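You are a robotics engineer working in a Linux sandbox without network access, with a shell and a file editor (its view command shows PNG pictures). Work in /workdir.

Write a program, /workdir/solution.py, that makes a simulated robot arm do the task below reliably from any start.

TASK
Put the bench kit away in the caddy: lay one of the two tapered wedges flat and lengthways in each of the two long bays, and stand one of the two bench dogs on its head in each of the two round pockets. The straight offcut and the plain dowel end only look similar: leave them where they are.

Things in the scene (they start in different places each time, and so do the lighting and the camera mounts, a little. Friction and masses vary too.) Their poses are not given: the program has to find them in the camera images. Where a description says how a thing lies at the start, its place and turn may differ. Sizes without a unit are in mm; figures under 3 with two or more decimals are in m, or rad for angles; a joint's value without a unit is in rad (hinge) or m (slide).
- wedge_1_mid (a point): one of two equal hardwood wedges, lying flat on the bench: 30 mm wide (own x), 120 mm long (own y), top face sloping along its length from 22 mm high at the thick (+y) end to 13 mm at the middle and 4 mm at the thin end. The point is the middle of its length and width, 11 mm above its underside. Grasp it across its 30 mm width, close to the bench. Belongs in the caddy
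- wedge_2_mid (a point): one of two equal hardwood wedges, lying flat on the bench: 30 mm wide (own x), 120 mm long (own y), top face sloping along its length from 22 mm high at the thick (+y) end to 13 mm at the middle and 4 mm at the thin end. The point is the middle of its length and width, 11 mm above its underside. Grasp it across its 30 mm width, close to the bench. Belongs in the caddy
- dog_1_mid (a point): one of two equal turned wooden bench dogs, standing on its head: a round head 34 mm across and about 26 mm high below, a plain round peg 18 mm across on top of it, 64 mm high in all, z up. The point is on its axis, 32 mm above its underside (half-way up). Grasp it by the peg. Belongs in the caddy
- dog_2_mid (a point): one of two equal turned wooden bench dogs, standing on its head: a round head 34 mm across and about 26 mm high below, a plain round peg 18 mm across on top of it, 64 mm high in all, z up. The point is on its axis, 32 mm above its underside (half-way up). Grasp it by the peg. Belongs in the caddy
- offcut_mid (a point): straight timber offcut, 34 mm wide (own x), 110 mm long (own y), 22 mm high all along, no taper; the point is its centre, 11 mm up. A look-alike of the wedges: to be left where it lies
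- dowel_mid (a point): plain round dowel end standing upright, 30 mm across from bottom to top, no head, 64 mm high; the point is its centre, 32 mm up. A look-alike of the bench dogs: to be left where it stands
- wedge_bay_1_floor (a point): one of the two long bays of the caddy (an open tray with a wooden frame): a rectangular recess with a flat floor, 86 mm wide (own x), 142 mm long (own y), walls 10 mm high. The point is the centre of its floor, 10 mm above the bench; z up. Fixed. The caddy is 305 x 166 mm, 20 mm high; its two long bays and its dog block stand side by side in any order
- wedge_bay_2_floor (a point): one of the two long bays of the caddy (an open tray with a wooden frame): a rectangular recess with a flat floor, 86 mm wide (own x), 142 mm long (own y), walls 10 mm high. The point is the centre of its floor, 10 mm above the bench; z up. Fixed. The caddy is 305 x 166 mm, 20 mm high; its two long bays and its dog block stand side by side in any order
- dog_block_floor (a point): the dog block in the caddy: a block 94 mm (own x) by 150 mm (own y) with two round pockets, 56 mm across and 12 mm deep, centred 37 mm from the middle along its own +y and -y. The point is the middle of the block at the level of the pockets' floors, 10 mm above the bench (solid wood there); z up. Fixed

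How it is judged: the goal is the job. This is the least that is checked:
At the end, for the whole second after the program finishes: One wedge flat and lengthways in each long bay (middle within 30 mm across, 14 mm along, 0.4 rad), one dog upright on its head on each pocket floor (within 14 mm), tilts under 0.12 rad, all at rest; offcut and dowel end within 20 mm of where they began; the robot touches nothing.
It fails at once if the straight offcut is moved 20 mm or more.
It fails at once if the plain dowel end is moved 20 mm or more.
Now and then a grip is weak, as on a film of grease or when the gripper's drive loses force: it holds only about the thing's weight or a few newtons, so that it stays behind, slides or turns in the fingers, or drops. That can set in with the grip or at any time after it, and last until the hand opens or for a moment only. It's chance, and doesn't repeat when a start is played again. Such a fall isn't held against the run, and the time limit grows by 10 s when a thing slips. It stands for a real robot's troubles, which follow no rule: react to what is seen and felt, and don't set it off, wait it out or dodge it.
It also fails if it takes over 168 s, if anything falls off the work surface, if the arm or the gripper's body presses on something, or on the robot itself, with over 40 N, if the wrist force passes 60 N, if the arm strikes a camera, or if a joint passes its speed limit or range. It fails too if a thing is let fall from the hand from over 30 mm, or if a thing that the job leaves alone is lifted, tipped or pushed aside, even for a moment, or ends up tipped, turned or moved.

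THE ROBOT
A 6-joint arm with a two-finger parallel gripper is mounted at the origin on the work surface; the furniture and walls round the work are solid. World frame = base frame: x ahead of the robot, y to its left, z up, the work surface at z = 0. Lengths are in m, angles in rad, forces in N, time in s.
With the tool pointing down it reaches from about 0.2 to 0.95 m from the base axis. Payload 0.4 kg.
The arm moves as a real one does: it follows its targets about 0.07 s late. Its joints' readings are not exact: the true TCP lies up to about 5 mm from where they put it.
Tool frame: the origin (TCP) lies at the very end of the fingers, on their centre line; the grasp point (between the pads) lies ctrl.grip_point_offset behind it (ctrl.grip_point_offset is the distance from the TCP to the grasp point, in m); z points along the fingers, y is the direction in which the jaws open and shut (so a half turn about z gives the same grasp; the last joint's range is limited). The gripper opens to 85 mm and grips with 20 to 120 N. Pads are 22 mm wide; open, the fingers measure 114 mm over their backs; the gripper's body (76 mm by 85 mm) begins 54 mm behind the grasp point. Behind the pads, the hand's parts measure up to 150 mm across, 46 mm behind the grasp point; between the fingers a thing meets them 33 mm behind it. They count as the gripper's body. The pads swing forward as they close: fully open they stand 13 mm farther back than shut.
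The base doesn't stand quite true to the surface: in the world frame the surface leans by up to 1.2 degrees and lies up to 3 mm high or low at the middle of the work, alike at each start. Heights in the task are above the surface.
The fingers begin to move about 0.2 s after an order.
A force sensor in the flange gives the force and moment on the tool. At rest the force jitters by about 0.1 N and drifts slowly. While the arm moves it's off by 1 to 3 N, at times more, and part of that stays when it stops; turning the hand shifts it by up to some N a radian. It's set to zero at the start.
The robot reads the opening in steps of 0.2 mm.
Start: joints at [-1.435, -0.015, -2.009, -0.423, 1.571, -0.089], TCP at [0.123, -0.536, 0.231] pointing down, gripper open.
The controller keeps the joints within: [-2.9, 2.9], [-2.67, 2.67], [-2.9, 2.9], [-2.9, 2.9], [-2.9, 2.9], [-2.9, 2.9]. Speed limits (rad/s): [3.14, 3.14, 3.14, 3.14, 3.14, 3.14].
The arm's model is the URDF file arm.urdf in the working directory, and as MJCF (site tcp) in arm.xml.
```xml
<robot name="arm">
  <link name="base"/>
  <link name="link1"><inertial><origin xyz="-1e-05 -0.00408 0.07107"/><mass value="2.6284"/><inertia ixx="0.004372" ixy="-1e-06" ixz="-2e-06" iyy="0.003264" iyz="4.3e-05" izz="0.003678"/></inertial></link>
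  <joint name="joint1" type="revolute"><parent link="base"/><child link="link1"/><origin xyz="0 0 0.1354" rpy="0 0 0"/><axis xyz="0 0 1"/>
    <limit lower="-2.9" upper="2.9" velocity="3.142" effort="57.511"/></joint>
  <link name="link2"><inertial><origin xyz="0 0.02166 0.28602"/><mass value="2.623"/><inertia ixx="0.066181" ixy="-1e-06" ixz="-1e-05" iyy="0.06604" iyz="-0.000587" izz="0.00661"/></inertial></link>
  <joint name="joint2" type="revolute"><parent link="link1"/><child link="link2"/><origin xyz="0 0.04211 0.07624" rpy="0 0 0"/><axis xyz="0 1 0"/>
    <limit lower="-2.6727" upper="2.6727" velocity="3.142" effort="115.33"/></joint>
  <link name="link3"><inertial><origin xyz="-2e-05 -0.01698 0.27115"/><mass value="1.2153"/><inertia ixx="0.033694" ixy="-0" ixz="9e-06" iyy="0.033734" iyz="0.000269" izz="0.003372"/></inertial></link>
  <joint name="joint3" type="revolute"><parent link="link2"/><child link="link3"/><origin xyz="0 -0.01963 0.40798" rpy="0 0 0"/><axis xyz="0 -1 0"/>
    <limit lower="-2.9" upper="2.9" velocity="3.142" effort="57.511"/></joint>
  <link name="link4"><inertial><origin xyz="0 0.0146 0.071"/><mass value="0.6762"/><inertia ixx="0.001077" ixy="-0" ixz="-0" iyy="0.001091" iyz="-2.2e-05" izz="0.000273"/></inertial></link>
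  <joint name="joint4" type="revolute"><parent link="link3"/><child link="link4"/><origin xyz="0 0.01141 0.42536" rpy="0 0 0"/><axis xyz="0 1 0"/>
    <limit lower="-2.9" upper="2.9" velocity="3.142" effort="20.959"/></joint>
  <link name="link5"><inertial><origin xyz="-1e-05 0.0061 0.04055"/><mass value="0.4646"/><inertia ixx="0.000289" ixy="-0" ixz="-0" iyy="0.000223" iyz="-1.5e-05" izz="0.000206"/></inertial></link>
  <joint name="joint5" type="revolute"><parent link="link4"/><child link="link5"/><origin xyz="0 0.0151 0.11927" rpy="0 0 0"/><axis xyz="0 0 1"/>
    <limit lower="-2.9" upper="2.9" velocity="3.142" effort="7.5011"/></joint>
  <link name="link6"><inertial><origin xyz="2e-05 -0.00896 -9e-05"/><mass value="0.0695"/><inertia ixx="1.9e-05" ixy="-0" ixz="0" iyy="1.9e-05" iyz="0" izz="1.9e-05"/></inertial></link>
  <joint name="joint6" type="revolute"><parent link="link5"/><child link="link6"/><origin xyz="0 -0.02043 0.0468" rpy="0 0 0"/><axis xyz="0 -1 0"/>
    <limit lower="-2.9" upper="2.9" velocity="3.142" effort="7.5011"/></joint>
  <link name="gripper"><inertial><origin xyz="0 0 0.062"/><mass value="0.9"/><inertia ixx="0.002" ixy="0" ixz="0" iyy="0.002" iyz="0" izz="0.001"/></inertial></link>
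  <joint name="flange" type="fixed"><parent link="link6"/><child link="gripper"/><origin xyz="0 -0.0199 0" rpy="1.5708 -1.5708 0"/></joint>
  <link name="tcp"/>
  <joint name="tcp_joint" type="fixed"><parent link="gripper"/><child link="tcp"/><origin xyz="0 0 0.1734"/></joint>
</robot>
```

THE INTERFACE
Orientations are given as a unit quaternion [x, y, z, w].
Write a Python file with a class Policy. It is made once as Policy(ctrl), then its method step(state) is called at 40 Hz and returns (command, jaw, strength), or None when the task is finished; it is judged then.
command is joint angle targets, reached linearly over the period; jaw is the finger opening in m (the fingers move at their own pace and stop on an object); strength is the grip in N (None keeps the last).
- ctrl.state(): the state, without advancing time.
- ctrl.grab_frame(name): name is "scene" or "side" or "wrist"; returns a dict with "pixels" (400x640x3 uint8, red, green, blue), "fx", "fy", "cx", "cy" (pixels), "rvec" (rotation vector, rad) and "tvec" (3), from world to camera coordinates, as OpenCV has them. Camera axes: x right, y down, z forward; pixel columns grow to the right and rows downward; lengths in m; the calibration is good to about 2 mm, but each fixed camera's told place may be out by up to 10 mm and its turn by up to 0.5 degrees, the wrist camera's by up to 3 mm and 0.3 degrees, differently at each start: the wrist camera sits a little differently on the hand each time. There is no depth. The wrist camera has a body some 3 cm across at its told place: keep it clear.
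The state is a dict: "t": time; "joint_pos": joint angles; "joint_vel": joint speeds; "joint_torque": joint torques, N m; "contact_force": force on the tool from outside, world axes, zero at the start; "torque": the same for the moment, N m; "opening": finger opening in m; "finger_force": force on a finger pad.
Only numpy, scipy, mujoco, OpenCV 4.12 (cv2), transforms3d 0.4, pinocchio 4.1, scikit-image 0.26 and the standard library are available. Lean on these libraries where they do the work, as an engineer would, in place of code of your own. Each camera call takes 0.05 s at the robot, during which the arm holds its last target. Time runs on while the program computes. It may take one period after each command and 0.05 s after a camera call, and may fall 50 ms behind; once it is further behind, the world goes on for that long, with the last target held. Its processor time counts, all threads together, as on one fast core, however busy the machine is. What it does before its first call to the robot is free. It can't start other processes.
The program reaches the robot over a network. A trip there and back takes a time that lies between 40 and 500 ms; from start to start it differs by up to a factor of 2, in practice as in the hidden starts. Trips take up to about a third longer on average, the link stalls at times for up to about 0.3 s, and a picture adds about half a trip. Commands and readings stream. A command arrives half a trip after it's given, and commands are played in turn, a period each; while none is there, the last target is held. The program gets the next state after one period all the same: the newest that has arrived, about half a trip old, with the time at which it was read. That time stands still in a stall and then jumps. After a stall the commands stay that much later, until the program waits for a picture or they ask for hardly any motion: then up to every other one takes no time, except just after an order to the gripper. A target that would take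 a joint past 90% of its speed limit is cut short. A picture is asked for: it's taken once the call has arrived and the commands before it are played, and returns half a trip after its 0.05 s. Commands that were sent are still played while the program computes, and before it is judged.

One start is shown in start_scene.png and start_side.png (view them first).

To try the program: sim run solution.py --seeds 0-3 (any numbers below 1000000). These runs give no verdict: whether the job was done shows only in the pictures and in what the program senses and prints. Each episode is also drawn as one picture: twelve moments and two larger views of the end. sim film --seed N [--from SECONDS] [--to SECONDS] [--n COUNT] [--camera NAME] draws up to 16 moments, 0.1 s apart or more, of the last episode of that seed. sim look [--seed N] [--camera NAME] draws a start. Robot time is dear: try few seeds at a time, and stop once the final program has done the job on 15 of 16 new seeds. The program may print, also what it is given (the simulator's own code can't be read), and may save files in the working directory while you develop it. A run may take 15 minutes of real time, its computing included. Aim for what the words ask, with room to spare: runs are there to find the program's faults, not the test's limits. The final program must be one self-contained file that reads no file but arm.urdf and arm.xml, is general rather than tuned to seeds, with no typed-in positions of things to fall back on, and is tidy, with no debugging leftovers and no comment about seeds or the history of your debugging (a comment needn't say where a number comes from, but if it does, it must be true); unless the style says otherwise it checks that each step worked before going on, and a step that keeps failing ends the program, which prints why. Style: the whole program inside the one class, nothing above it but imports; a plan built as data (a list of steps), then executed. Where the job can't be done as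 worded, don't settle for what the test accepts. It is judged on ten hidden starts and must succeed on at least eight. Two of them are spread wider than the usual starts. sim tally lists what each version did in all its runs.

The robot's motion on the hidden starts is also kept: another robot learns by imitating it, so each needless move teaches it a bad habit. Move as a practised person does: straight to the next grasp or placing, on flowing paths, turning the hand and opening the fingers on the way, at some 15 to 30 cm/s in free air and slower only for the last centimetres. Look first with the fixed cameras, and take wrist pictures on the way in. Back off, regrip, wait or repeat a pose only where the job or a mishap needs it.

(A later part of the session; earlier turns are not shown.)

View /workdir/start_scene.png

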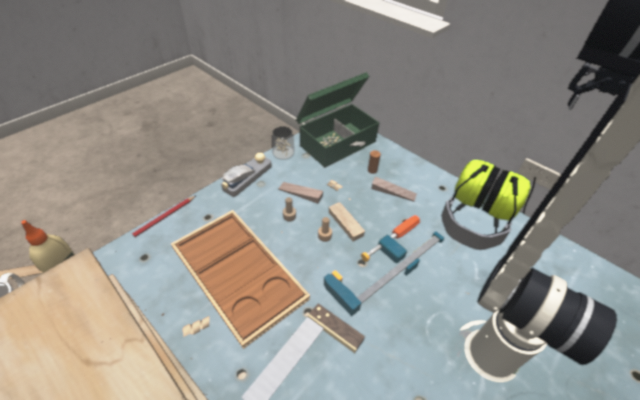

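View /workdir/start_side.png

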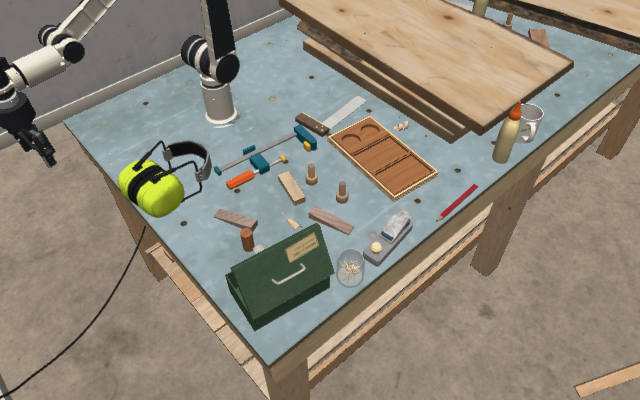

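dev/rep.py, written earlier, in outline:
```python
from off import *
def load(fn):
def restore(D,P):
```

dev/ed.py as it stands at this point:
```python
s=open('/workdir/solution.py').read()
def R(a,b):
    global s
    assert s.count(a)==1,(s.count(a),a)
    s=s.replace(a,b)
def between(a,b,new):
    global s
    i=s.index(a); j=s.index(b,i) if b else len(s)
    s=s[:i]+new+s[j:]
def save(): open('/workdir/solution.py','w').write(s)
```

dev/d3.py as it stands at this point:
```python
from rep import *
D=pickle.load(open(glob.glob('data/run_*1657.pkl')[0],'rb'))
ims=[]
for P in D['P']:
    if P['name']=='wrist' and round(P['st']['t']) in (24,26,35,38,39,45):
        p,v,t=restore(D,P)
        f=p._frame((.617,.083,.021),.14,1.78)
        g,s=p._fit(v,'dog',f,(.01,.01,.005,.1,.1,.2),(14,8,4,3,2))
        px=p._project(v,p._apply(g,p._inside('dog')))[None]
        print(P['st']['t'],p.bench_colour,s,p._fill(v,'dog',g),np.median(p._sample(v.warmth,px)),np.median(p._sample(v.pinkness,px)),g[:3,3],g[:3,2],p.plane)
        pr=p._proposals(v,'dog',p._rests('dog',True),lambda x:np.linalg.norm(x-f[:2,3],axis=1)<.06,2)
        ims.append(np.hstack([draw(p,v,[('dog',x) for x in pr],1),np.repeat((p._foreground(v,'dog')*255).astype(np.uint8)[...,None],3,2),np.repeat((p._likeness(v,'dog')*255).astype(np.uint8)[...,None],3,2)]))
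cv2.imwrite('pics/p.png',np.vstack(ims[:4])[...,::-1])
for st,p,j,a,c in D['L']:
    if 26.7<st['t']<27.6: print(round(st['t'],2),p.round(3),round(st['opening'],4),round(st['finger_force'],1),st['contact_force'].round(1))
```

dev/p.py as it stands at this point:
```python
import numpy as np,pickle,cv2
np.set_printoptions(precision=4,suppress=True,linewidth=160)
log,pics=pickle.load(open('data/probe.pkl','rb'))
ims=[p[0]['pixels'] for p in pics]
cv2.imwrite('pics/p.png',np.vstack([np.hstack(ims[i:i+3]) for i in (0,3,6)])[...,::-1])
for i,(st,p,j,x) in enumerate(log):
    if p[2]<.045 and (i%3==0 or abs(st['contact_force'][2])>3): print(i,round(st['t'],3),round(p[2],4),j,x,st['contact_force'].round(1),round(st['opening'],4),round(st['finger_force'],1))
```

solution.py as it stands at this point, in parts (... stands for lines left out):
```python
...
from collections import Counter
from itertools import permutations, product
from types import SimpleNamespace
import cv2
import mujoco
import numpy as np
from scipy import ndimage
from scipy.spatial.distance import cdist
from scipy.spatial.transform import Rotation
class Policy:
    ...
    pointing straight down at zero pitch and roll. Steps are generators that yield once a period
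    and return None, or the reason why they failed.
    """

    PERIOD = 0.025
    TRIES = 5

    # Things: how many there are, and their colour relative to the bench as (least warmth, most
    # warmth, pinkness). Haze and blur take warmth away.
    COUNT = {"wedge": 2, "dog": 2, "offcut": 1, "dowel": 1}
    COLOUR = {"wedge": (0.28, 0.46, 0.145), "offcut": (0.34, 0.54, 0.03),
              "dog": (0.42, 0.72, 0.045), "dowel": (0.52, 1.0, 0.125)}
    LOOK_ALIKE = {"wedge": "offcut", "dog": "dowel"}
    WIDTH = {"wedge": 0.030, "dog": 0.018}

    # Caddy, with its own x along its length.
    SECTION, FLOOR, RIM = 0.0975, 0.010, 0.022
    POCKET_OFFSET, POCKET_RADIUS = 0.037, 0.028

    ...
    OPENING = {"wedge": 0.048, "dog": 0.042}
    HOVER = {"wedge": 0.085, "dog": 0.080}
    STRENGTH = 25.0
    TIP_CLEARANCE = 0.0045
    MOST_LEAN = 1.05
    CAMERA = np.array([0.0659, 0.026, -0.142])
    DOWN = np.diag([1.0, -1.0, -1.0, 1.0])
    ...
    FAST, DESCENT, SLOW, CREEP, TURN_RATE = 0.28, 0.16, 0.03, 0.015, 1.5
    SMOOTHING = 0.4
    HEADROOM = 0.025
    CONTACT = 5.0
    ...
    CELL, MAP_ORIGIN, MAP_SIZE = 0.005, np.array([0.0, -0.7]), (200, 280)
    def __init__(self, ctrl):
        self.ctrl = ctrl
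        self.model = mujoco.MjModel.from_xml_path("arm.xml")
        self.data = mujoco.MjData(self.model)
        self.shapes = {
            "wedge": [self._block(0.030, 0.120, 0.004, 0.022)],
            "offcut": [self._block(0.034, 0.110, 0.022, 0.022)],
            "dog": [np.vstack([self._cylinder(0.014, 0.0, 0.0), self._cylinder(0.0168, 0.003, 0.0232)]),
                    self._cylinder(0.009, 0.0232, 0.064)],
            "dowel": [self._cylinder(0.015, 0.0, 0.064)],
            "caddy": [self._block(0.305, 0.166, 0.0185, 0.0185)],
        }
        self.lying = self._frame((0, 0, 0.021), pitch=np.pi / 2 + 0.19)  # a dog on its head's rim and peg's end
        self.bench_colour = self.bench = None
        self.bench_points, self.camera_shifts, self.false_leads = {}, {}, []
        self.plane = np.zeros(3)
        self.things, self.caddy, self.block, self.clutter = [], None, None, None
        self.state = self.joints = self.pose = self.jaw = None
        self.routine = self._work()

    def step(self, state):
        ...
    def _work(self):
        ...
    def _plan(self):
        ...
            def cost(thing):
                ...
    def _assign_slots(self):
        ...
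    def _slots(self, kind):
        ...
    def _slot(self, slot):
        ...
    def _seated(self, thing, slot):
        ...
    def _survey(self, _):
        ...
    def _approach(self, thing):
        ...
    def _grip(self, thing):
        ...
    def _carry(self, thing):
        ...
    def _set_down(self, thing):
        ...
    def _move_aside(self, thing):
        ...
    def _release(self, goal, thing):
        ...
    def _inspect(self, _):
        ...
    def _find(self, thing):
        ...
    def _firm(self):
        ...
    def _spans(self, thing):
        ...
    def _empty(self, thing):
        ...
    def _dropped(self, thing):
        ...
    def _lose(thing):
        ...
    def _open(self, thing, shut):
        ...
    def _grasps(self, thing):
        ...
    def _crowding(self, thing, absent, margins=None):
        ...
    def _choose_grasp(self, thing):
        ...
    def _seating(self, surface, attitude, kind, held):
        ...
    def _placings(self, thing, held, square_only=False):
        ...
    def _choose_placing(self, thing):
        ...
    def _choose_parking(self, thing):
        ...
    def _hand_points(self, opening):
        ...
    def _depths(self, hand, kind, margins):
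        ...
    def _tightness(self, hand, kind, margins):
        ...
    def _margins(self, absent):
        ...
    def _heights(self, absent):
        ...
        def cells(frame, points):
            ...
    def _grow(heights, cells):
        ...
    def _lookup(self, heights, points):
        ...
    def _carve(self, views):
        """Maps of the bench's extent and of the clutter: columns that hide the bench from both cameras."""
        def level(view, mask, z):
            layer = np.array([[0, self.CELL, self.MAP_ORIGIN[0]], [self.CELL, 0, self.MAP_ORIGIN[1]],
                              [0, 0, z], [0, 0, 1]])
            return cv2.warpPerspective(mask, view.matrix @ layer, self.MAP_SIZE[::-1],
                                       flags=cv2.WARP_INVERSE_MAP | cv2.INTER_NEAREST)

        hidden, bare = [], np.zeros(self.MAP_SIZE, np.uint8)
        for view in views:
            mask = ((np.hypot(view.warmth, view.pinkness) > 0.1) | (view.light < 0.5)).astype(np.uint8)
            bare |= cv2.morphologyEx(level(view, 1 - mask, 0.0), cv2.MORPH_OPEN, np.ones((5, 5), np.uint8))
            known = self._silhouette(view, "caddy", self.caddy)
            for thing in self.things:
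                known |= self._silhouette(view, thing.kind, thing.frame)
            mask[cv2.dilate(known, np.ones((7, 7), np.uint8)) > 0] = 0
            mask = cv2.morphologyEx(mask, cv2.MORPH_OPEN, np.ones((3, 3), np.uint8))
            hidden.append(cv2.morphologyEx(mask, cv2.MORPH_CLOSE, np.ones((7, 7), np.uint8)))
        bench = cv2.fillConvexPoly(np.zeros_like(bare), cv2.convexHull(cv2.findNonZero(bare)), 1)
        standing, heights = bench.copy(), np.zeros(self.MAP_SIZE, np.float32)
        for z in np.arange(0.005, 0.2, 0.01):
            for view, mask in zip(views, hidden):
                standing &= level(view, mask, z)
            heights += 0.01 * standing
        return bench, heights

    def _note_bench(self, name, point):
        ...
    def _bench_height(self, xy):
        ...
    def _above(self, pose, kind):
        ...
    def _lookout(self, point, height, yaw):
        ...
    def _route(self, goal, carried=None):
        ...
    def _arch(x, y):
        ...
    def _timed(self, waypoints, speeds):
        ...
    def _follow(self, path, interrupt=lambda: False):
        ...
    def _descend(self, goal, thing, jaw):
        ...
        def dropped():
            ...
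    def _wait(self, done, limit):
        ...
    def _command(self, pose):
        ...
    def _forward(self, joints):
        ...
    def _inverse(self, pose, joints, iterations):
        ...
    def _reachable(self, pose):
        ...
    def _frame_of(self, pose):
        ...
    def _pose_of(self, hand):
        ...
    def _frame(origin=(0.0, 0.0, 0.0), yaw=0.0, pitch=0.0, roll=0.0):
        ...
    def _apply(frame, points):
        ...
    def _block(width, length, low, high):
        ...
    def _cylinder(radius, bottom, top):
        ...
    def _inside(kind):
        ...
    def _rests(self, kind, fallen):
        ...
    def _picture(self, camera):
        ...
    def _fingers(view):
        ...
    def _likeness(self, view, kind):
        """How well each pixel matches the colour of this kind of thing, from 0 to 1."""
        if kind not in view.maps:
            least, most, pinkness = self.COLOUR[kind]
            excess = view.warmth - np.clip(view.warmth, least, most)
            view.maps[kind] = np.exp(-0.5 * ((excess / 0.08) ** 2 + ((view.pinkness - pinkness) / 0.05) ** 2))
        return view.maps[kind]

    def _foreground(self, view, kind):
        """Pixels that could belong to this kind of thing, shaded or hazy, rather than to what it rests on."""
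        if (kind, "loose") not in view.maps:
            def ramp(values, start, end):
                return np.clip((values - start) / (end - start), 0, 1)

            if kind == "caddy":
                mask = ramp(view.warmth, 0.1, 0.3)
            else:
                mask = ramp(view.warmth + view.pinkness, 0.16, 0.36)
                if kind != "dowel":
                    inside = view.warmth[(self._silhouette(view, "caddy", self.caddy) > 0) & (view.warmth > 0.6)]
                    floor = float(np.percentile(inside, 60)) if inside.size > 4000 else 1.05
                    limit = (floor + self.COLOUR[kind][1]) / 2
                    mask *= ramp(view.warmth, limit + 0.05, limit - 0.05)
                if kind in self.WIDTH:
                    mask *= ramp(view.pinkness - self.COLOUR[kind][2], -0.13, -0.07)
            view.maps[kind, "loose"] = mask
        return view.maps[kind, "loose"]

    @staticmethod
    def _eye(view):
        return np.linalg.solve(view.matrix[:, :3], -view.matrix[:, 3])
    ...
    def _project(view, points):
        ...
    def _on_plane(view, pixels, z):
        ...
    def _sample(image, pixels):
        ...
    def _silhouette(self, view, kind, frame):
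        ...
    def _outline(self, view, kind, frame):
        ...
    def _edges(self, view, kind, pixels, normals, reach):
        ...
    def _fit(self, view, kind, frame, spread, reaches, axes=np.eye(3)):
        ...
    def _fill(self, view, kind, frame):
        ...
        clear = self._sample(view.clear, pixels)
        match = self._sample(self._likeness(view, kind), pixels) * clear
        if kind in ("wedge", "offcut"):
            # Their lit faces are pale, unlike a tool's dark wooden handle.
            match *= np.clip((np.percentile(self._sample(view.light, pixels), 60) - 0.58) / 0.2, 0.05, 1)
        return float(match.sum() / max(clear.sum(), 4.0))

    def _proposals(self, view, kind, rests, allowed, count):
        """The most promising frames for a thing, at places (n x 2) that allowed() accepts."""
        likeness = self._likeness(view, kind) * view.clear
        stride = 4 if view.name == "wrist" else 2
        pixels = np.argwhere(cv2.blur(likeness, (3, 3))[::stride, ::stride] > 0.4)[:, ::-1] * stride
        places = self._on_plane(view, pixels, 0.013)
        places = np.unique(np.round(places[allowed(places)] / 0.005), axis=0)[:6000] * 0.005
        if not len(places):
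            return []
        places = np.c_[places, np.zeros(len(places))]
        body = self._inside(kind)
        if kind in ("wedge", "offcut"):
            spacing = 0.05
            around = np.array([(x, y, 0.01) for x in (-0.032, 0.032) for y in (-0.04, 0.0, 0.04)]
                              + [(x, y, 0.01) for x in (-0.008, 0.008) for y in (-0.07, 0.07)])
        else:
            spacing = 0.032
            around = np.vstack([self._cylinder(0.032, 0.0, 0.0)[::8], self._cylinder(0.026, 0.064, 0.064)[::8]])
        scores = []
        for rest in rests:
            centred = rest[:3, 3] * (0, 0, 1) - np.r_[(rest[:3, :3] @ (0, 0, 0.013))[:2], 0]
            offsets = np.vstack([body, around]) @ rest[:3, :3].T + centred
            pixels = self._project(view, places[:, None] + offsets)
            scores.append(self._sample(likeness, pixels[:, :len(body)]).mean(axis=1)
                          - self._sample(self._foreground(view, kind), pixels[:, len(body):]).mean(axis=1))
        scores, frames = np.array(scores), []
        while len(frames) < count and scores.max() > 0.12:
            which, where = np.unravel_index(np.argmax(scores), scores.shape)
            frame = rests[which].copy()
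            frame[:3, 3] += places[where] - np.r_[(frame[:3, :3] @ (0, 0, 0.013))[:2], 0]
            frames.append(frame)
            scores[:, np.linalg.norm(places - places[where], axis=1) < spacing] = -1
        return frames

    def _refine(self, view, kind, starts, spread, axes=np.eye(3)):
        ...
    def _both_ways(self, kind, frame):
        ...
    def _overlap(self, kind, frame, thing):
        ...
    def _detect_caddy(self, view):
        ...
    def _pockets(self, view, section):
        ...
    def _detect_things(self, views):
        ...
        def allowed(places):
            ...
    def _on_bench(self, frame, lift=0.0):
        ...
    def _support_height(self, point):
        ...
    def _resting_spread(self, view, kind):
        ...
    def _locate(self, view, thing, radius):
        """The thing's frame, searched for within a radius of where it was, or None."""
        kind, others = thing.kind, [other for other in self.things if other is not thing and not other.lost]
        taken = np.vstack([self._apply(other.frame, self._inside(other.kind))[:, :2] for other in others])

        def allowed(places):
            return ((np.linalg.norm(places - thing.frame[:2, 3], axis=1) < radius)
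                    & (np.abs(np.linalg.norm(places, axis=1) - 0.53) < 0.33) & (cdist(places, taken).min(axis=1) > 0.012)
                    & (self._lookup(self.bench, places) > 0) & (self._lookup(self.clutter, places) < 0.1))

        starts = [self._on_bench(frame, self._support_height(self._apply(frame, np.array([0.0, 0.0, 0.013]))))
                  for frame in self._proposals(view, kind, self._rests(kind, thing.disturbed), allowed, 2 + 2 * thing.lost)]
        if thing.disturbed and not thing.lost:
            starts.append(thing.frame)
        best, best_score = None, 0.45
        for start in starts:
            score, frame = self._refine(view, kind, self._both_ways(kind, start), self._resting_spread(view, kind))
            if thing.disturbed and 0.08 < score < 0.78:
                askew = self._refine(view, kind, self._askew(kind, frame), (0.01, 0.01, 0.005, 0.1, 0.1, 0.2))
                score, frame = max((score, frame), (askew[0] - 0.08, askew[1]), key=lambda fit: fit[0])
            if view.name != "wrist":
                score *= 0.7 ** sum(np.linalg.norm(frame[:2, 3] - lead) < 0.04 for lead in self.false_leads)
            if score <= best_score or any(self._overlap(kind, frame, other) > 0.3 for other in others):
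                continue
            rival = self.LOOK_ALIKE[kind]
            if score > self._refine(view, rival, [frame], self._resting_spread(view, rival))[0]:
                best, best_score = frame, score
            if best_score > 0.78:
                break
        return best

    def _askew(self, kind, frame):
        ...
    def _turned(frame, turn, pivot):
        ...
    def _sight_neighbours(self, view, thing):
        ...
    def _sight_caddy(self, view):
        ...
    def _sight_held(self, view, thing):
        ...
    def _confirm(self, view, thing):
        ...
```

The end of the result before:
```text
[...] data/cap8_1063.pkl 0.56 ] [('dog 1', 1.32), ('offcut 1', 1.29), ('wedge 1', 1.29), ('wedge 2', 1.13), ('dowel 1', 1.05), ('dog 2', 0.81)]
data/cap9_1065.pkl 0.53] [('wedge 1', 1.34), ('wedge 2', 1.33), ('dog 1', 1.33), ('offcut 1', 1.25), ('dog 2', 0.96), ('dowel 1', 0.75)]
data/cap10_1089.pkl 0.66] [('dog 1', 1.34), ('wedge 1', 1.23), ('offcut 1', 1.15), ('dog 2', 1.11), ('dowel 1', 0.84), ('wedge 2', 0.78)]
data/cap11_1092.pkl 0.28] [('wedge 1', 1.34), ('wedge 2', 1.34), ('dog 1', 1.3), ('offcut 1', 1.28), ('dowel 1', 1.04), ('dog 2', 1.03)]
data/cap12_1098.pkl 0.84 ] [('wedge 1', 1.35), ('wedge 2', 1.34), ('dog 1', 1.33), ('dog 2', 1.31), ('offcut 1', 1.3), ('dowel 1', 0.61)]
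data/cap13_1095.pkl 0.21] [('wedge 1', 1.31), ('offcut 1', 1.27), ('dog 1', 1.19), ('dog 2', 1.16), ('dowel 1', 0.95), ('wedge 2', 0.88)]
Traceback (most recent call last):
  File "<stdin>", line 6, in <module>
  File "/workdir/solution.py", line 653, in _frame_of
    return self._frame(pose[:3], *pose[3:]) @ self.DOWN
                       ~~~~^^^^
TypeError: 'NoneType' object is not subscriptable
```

```bash
cd /workdir; wc solution.py; python3 - <<'E'
import sys,glob; sys.path.insert(0,'dev')
from rep import *
D=load(glob.glob('data/run_*1657.pkl')[0]);ims=[]
for T in (43,45):
    P=[P for P in D['P'] if round(P['st']['t'])==T][0]
    p,v,t=restore(D,P);g,s=p._fit(v,'dog',t.frame,(.01,.01,.002,.006,.006,.2),(14,8,4,3,2));print(s,t.frame,g)
    ims.append(np.hstack([draw(p,v,[('dog',g)],3)[400:950,600:1100],cv2.resize(np.repeat((p._foreground(v,'dog')*255).astype(np.uint8)[...,None],3,2),None,fx=3,fy=3)[400:950,600:1100]]))
cv2.imwrite('pics/p.png',np.vstack(ims)[...,::-1])
for f,xy in (('cap2_1025',(.46,.115)),('cap3_1026',(.5,.04)),('cap4_1030',(.39,-.135))):
    D=pickle.load(open('data/%s.pkl'%f,'rb'));p=Policy(C(D))
    for n in('scene','side'):
        v=p._picture(n);px=p._project(v,p._apply(p._frame((*xy,0)),p._inside('dowel')))[None];print(np.median(p._sample(v.warmth,px)),np.median(p._sample(v.pinkness,px)))
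E
```

View /workdir/pics/p.png

```text
 1113  6730 60565 solution.py
0.7919520232274514 [[-0.1264 -0.132   0.9832  0.6126]
 [-0.0049  0.9912  0.1324  0.0818]
 [-0.992   0.0119 -0.1259  0.02  ]
 [ 0.      0.      0.      1.    ]] [[-0.1272 -0.1272  0.9837  0.6165]
 [-0.0045  0.9918  0.1276  0.0832]
 [-0.9919  0.0118 -0.1267  0.0197]
 [ 0.      0.      0.      1.    ]]
0.3787231632352507 [[-0.0543 -0.1327  0.9897  0.6176]
 [ 0.005   0.9911  0.1332  0.0827]
 [-0.9985  0.0122 -0.0532  0.016 ]
 [ 0.      0.      0.      1.    ]] [[-0.0546 -0.1158  0.9918  0.6156]
 [ 0.0059  0.9932  0.1163  0.0811]
 [-0.9985  0.0122 -0.0536  0.0151]
 [ 0.      0.      0.      1.    ]]
0.8503844 0.03302651
0.8876901 0.030264102
0.7629076 0.056003086
0.8362076 0.03910765
0.88391536 0.04508691
0.9823632 0.015181701
```

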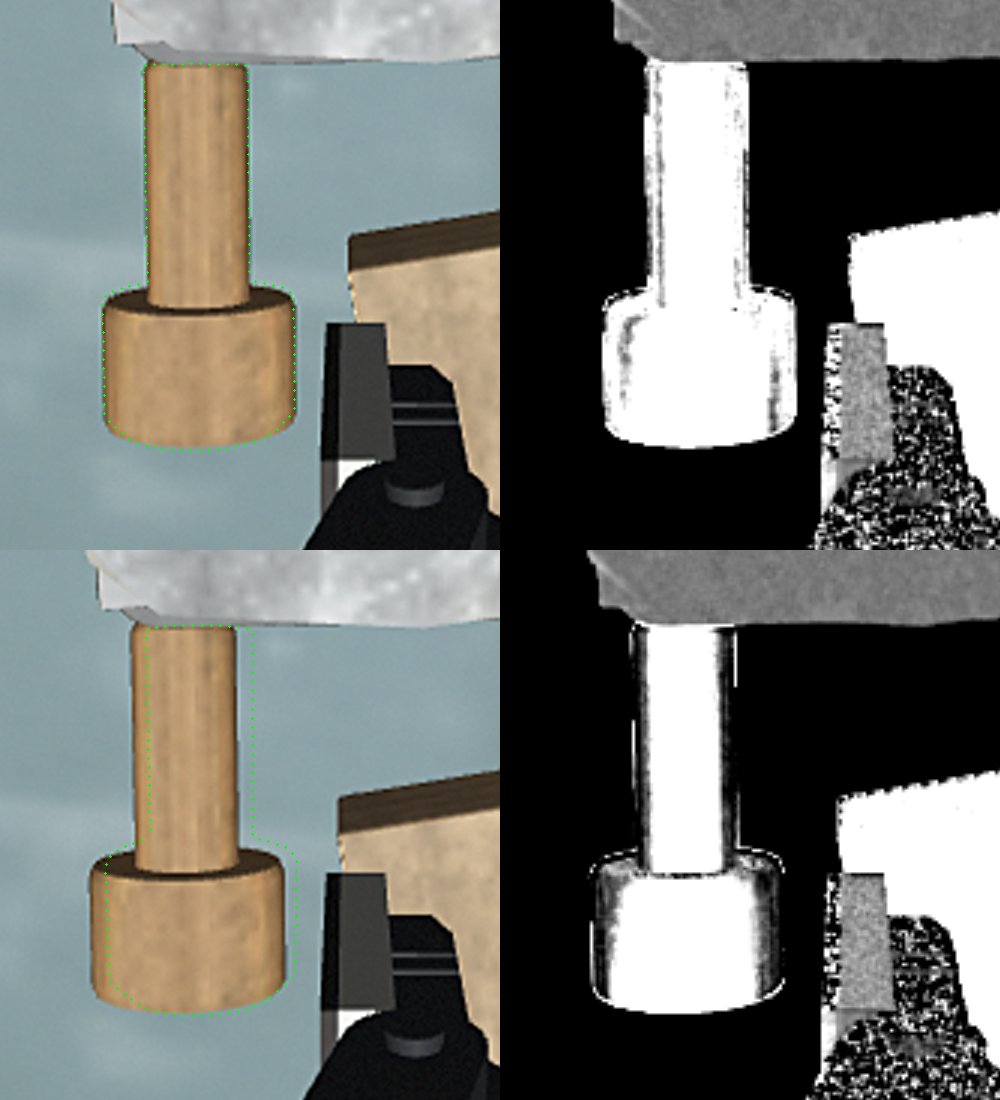

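```bash
cd /workdir; python3 - <<'E'
import sys; sys.path.insert(0,'dev')
from ed import *
between("    # Things: how many","    LOOK_ALIKE",'''    # Things: how many there are, and the ranges of their warmth and pinkness relative to the bench.
    COUNT = {"wedge": 2, "dog": 2, "offcut": 1, "dowel": 1}
    COLOUR = {"wedge": ((0.28, 0.48), (0.125, 0.165)), "offcut": ((0.34, 0.56), (0.01, 0.05)),
              "dog": ((0.42, 0.74), (0.02, 0.07)), "dowel": ((0.55, 1.05), (0.03, 0.13))}
''')
between("            least, most, pinkness = self.COLOUR","        return view.maps[kind]\n",'''            warmth, pinkness = (values - np.clip(values, *limits) for values, limits
                                in zip((view.warmth, view.pinkness), self.COLOUR[kind]))
            view.maps[kind] = np.exp(-0.5 * ((warmth / 0.08) ** 2 + (pinkness / 0.04) ** 2))
''')
between('''                if kind != "dowel":''','''            view.maps[kind, "loose"] = mask''','''            if kind in self.WIDTH:
                mask *= ramp(view.pinkness - self.COLOUR[kind][1][0], -0.115, -0.055)
                inner = self._silhouette(view, "tray", self.caddy) > 0
                orange = view.warmth[inner & (view.warmth > 0.65)]
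                limit = (float(np.median(orange)) if orange.size > 1000 else 1.0) * (0.85 if kind == "dog" else 0.72)
                caddy = self._silhouette(view, "caddy", self.caddy) > 0
                mask[caddy] *= ramp(view.warmth[caddy], limit + 0.05, limit - 0.05)
''')
R('''            "caddy": [self._block(0.305, 0.166, 0.0185, 0.0185)],
''','''            "caddy": [self._block(0.305, 0.166, 0.0185, 0.0185)],
            "tray": [self._block(0.27, 0.13, 0.0, 0.0) + (0.0, 0.0, 0.015)],
''')
R("def _proposals(self, view, kind, rests, allowed, count):","def _proposals(self, view, kind, rests, allowed, count, known=()):")
R('''that allowed() accepts."""
        likeness = self._likeness(view, kind) * view.clear
''','''that allowed() accepts."""
        likeness = self._likeness(view, kind) * view.clear
        for thing in known:
            likeness[self._silhouette(view, thing.kind, thing.frame) > 0] *= 0.3
''')
R('''        taken = np.vstack([self._apply(other.frame, self._inside(other.kind))[:, :2] for other in others])
''','')
R(''' & (cdist(places, taken).min(axis=1) > 0.012)''','')
R('''        starts = [self._on_bench(frame, self._support_height(self._apply(frame, np.array([0.0, 0.0, 0.013]))))
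                  for frame in self._proposals(view, kind, self._rests(kind, thing.disturbed), allowed, 2 + 2 * thing.lost)]
''','''        proposals = self._proposals(view, kind, self._rests(kind, thing.disturbed), allowed, 2 + 2 * thing.lost, others)
        starts = [self._on_bench(frame, self._support_height(self._apply(frame, np.array([0.0, 0.0, 0.013]))))
                  for frame in proposals]
''')
R('''        return bench, heights''','''        # Two views overstate the height of hand tools; only bulky clutter is taken to be tall.
        bulky = self._grow((ndimage.distance_transform_edt(heights > 0) > 8).astype(np.uint8), 16)
        return bench, np.where(bulky, heights, np.minimum(heights, 0.07))''')
save()
E
python3 - <<'E'
import sys,glob; sys.path.insert(0,'dev')
from rep import *
go(sorted(glob.glob('data/run_*1657*')),lambda P:P['name']=='wrist')
D=load(glob.glob('data/run_*1657.pkl')[0]);P=[P for P in D['P'] if round(P['st']['t'])==29][0]
D['clutter']=np.minimum(D['clutter'],.07)
p,v,t=restore(D,P);print([(a.__name__,x and x.name) for a,x in p._plan()],p._crowding(t,[]));g=p._choose_grasp(t);print(g)
t.held=np.linalg.inv(p._frame_of(g))@t.frame;t0=time.time();print(p._choose_parking(t),time.time()-t0)
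E
python3 dev/off.py | cut -c1-22,50-
```

View /workdir/pics/p2.png

```text
data/run_1799220336_1657.pkl cpu [('_approach', 0.54), ('_approach', 0.23), ('_approach', 0.15), ('_approach', 0.28), ('_find', 0.46), ('_approach', 0.13), ('_approach', 0.14), ('_approach', 0.13), ('_approach', 0.13)]
  2.7 _approach wedge 2 wrist [0.95, 0.1] at [ 0.368  -0.3581 -0.0063] d [-0.0019 -0.0002] n [ 0. -0.  1.]
  7.3 _find wedge 2 wrist [0.96, 0.08] at [ 0.3804 -0.031  -0.0038] d [-0.0242 -0.0039] n [-0.   -0.01  1.  ]
  8.4 _approach wedge 2 wrist [0.97, 0.07] at [ 0.3802 -0.0298 -0.0043] d [-0.0002  0.0012] n [-0.   -0.01  1.  ]
 11.9 _carry wedge 2 caddy [-0.0031 -0.0011  0.0021] [0.91] held [ 0.0001  0.0029 -0.0015] [-0.  0. -0.] [0.82]
 13.4 _set_down wedge 2 | True [-1. -0. -1.] [0.96]
 15.8 _approach dog 2 wrist [0.93, 0.29] at [ 0.5367 -0.0798 -0.0022] d [-0.0004 -0.0035] n [-0.   -0.01  1.  ]
 19.1 _find dog 2 wrist [0.97, 0.5] at [ 0.536  -0.0588 -0.0023] d [-0.0061 -0.0073] n [-0.   -0.01  1.  ]
 20.1 _approach dog 2 wrist [0.91, 0.28] at [ 0.5359 -0.059  -0.0021] d [-0.     -0.0003] n [-0.   -0.01  1.  ]
 23.8 _find dog 2 wrist [0.79, 0.28] at [0.6112 0.0831 0.0208] d [ 0.0327 -0.0173] n [ 0.97  0.13 -0.18]
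 26.1 _approach dog 2 wrist [0.85, 0.29] at [0.6171 0.0834 0.0213] d [0.0018 0.002 ] n [ 0.97  0.13 -0.19]
 29.0 _approach dog 2 wrist [0.86, 0.3] at [0.6169 0.083  0.0215] d [-0.0004 -0.0004] n [ 0.97  0.13 -0.19]
 31.9 _approach dog 2 wrist [0.86, 0.28] at [0.6169 0.083  0.0214] d [ 0.0002 -0.    ] n [ 0.97  0.13 -0.18]
 34.9 _approach dog 2 wrist [0.87, 0.3] at [0.6167 0.083  0.021 ] d [-0.0003  0.    ] n [ 0.97  0.14 -0.18]
 38.1 _approach dog 2 wrist [0.86, 0.28] at [0.6168 0.083  0.0212] d [ 0.0004 -0.    ] n [ 0.97  0.13 -0.19]
 39.1 _find dog 2 wrist [0.78, 0.26] at [0.618  0.0825 0.0211] d [ 0.0016 -0.0005] n [ 0.97  0.14 -0.18]
 41.3 _find dog 2 wrist [0.45, 0.4, 0.37, 0.22, 0.25, 0.28, 0.35, 0.21, 0.25] at [ 0.627   0.0843 -0.0001] d [0.0106 0.0012] n [-0.   -0.01  1.  ]
 42.9 _approach dog 2 wrist [0.87, 0.3] at [0.6169 0.083  0.0214] d [0.0043 0.0011] n [ 0.97  0.13 -0.19]
 43.9 _find dog 2 wrist [0.77, 0.85, 0.28, 0.2, 0.19, 0.04, 0.04] at [0.6167 0.0824 0.0197] d [0.0041 0.0006] n [ 0.98  0.14 -0.12]
 45.0 _approach dog 2 wrist [0.86, 0.29] at [0.6168 0.0829 0.0213] d [-0.0008  0.0002] n [ 0.97  0.14 -0.19]
 46.0 _find dog 2 wrist [0.79, 0.28] at [0.6179 0.0824 0.0214] d [ 0.0003 -0.0003] n [ 0.97  0.14 -0.18]
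 47.0 _approach dog 2 wrist [0.85, 0.29] at [0.6169 0.0829 0.0213] d [-0.0001  0.0006] n [ 0.97  0.14 -0.19]
 48.0 _find dog 2 wrist [0.31, 0.33, 0.19, 0.19, 0.1, 0.12, 0.28, 0.31]
 49.1 _approach dog 2 wrist [0.87, 0.3] at [0.6168 0.0829 0.0212] d [-0.0003  0.0004] n [ 0.97  0.14 -0.18]
[('_approach', 'dog 2'), ('_grip', 'dog 2'), ('_move_aside', 'dog 2')] 4.87
None
data/cap0_987.pkl 0.75] [('dog 1', 1.35), ('dog 2', 1.32), ('wedge 1', 1.28), ('offcut 1', 1.26), ('dowel 1', 1.1), ('wedge 2', 0.76)]
data/cap1_988.pkl 0.641] [('dog 1', 1.36), ('wedge 1', 1.35), ('wedge 2', 1.32), ('dog 2', 1.31), ('dowel 1', 1.31), ('offcut 1', 1.16)]
data/cap2_1025.pkl 0.67] [('dog 1', 1.34), ('wedge 1', 1.32), ('offcut 1', 1.26), ('wedge 2', 1.26), ('dowel 1', 1.22), ('dog 2', 1.19)]
data/cap3_1026.pkl 0.664] [('dog 1', 1.34), ('wedge 1', 1.26), ('wedge 2', 1.24), ('dowel 1', 1.24), ('offcut 1', 1.22), ('dog 2', 1.01)]
data/cap4_1030.pkl 0.661] [('wedge 1', 1.37), ('dog 1', 1.36), ('offcut 1', 1.32), ('dowel 1', 1.25), ('wedge 2', 1.25), ('dog 2', 1.13)]
data/cap5_1028.pkl 0.67] [('dog 1', 1.36), ('dog 2', 1.35), ('wedge 1', 1.35), ('dowel 1', 1.29), ('wedge 2', 1.2), ('offcut 1', 1.2)]
data/cap6_1060.pkl 0.6] [('dog 1', 1.33), ('wedge 1', 1.32), ('offcut 1', 1.25), ('dog 2', 1.21), ('dowel 1', 1.06), ('wedge 2', 0.65)]
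data/cap7_1057.pkl 0.68] [('wedge 1', 1.33), ('wedge 2', 1.31), ('offcut 1', 1.24), ('dog 1', 1.22), ('dog 2', 1.21), ('dowel 1', 1.19)]
data/cap8_1063.pkl 0.56 ] [('dog 1', 1.35), ('offcut 1', 1.33), ('wedge 1', 1.33), ('wedge 2', 1.17), ('dowel 1', 1.05), ('dog 2', 0.82)]
data/cap9_1065.pkl 0.6] [('wedge 1', 1.35), ('wedge 2', 1.35), ('dog 1', 1.34), ('offcut 1', 1.27), ('dowel 1', 1.27), ('dog 2', 0.96)]
data/cap10_1089.pkl 0.66] [('dog 1', 1.35), ('wedge 1', 1.3), ('offcut 1', 1.19), ('dog 2', 1.13), ('wedge 2', 0.81), ('dowel 1', 0.8)]
data/cap11_1092.pkl 0.28] [('wedge 1', 1.37), ('wedge 2', 1.34), ('offcut 1', 1.34), ('dog 1', 1.31), ('dowel 1', 1.26), ('dog 2', 1.04)]
data/cap12_1098.pkl 0.84 ] [('wedge 1', 1.36), ('dog 1', 1.35), ('wedge 2', 1.35), ('dog 2', 1.34), ('offcut 1', 1.33), ('dowel 1', 0.96)]
data/cap13_1095.pkl 0.21] [('wedge 1', 1.31), ('offcut 1', 1.31), ('dowel 1', 1.29), ('dog 1', 1.19), ('dog 2', 0.97), ('wedge 2', 0.91)]
Traceback (most recent call last):
  File "<stdin>", line 7, in <module>
  File "/workdir/solution.py", line 655, in _frame_of
    return self._frame(pose[:3], *pose[3:]) @ self.DOWN
                       ~~~~^^^^
TypeError: 'NoneType' object is not subscriptable
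```

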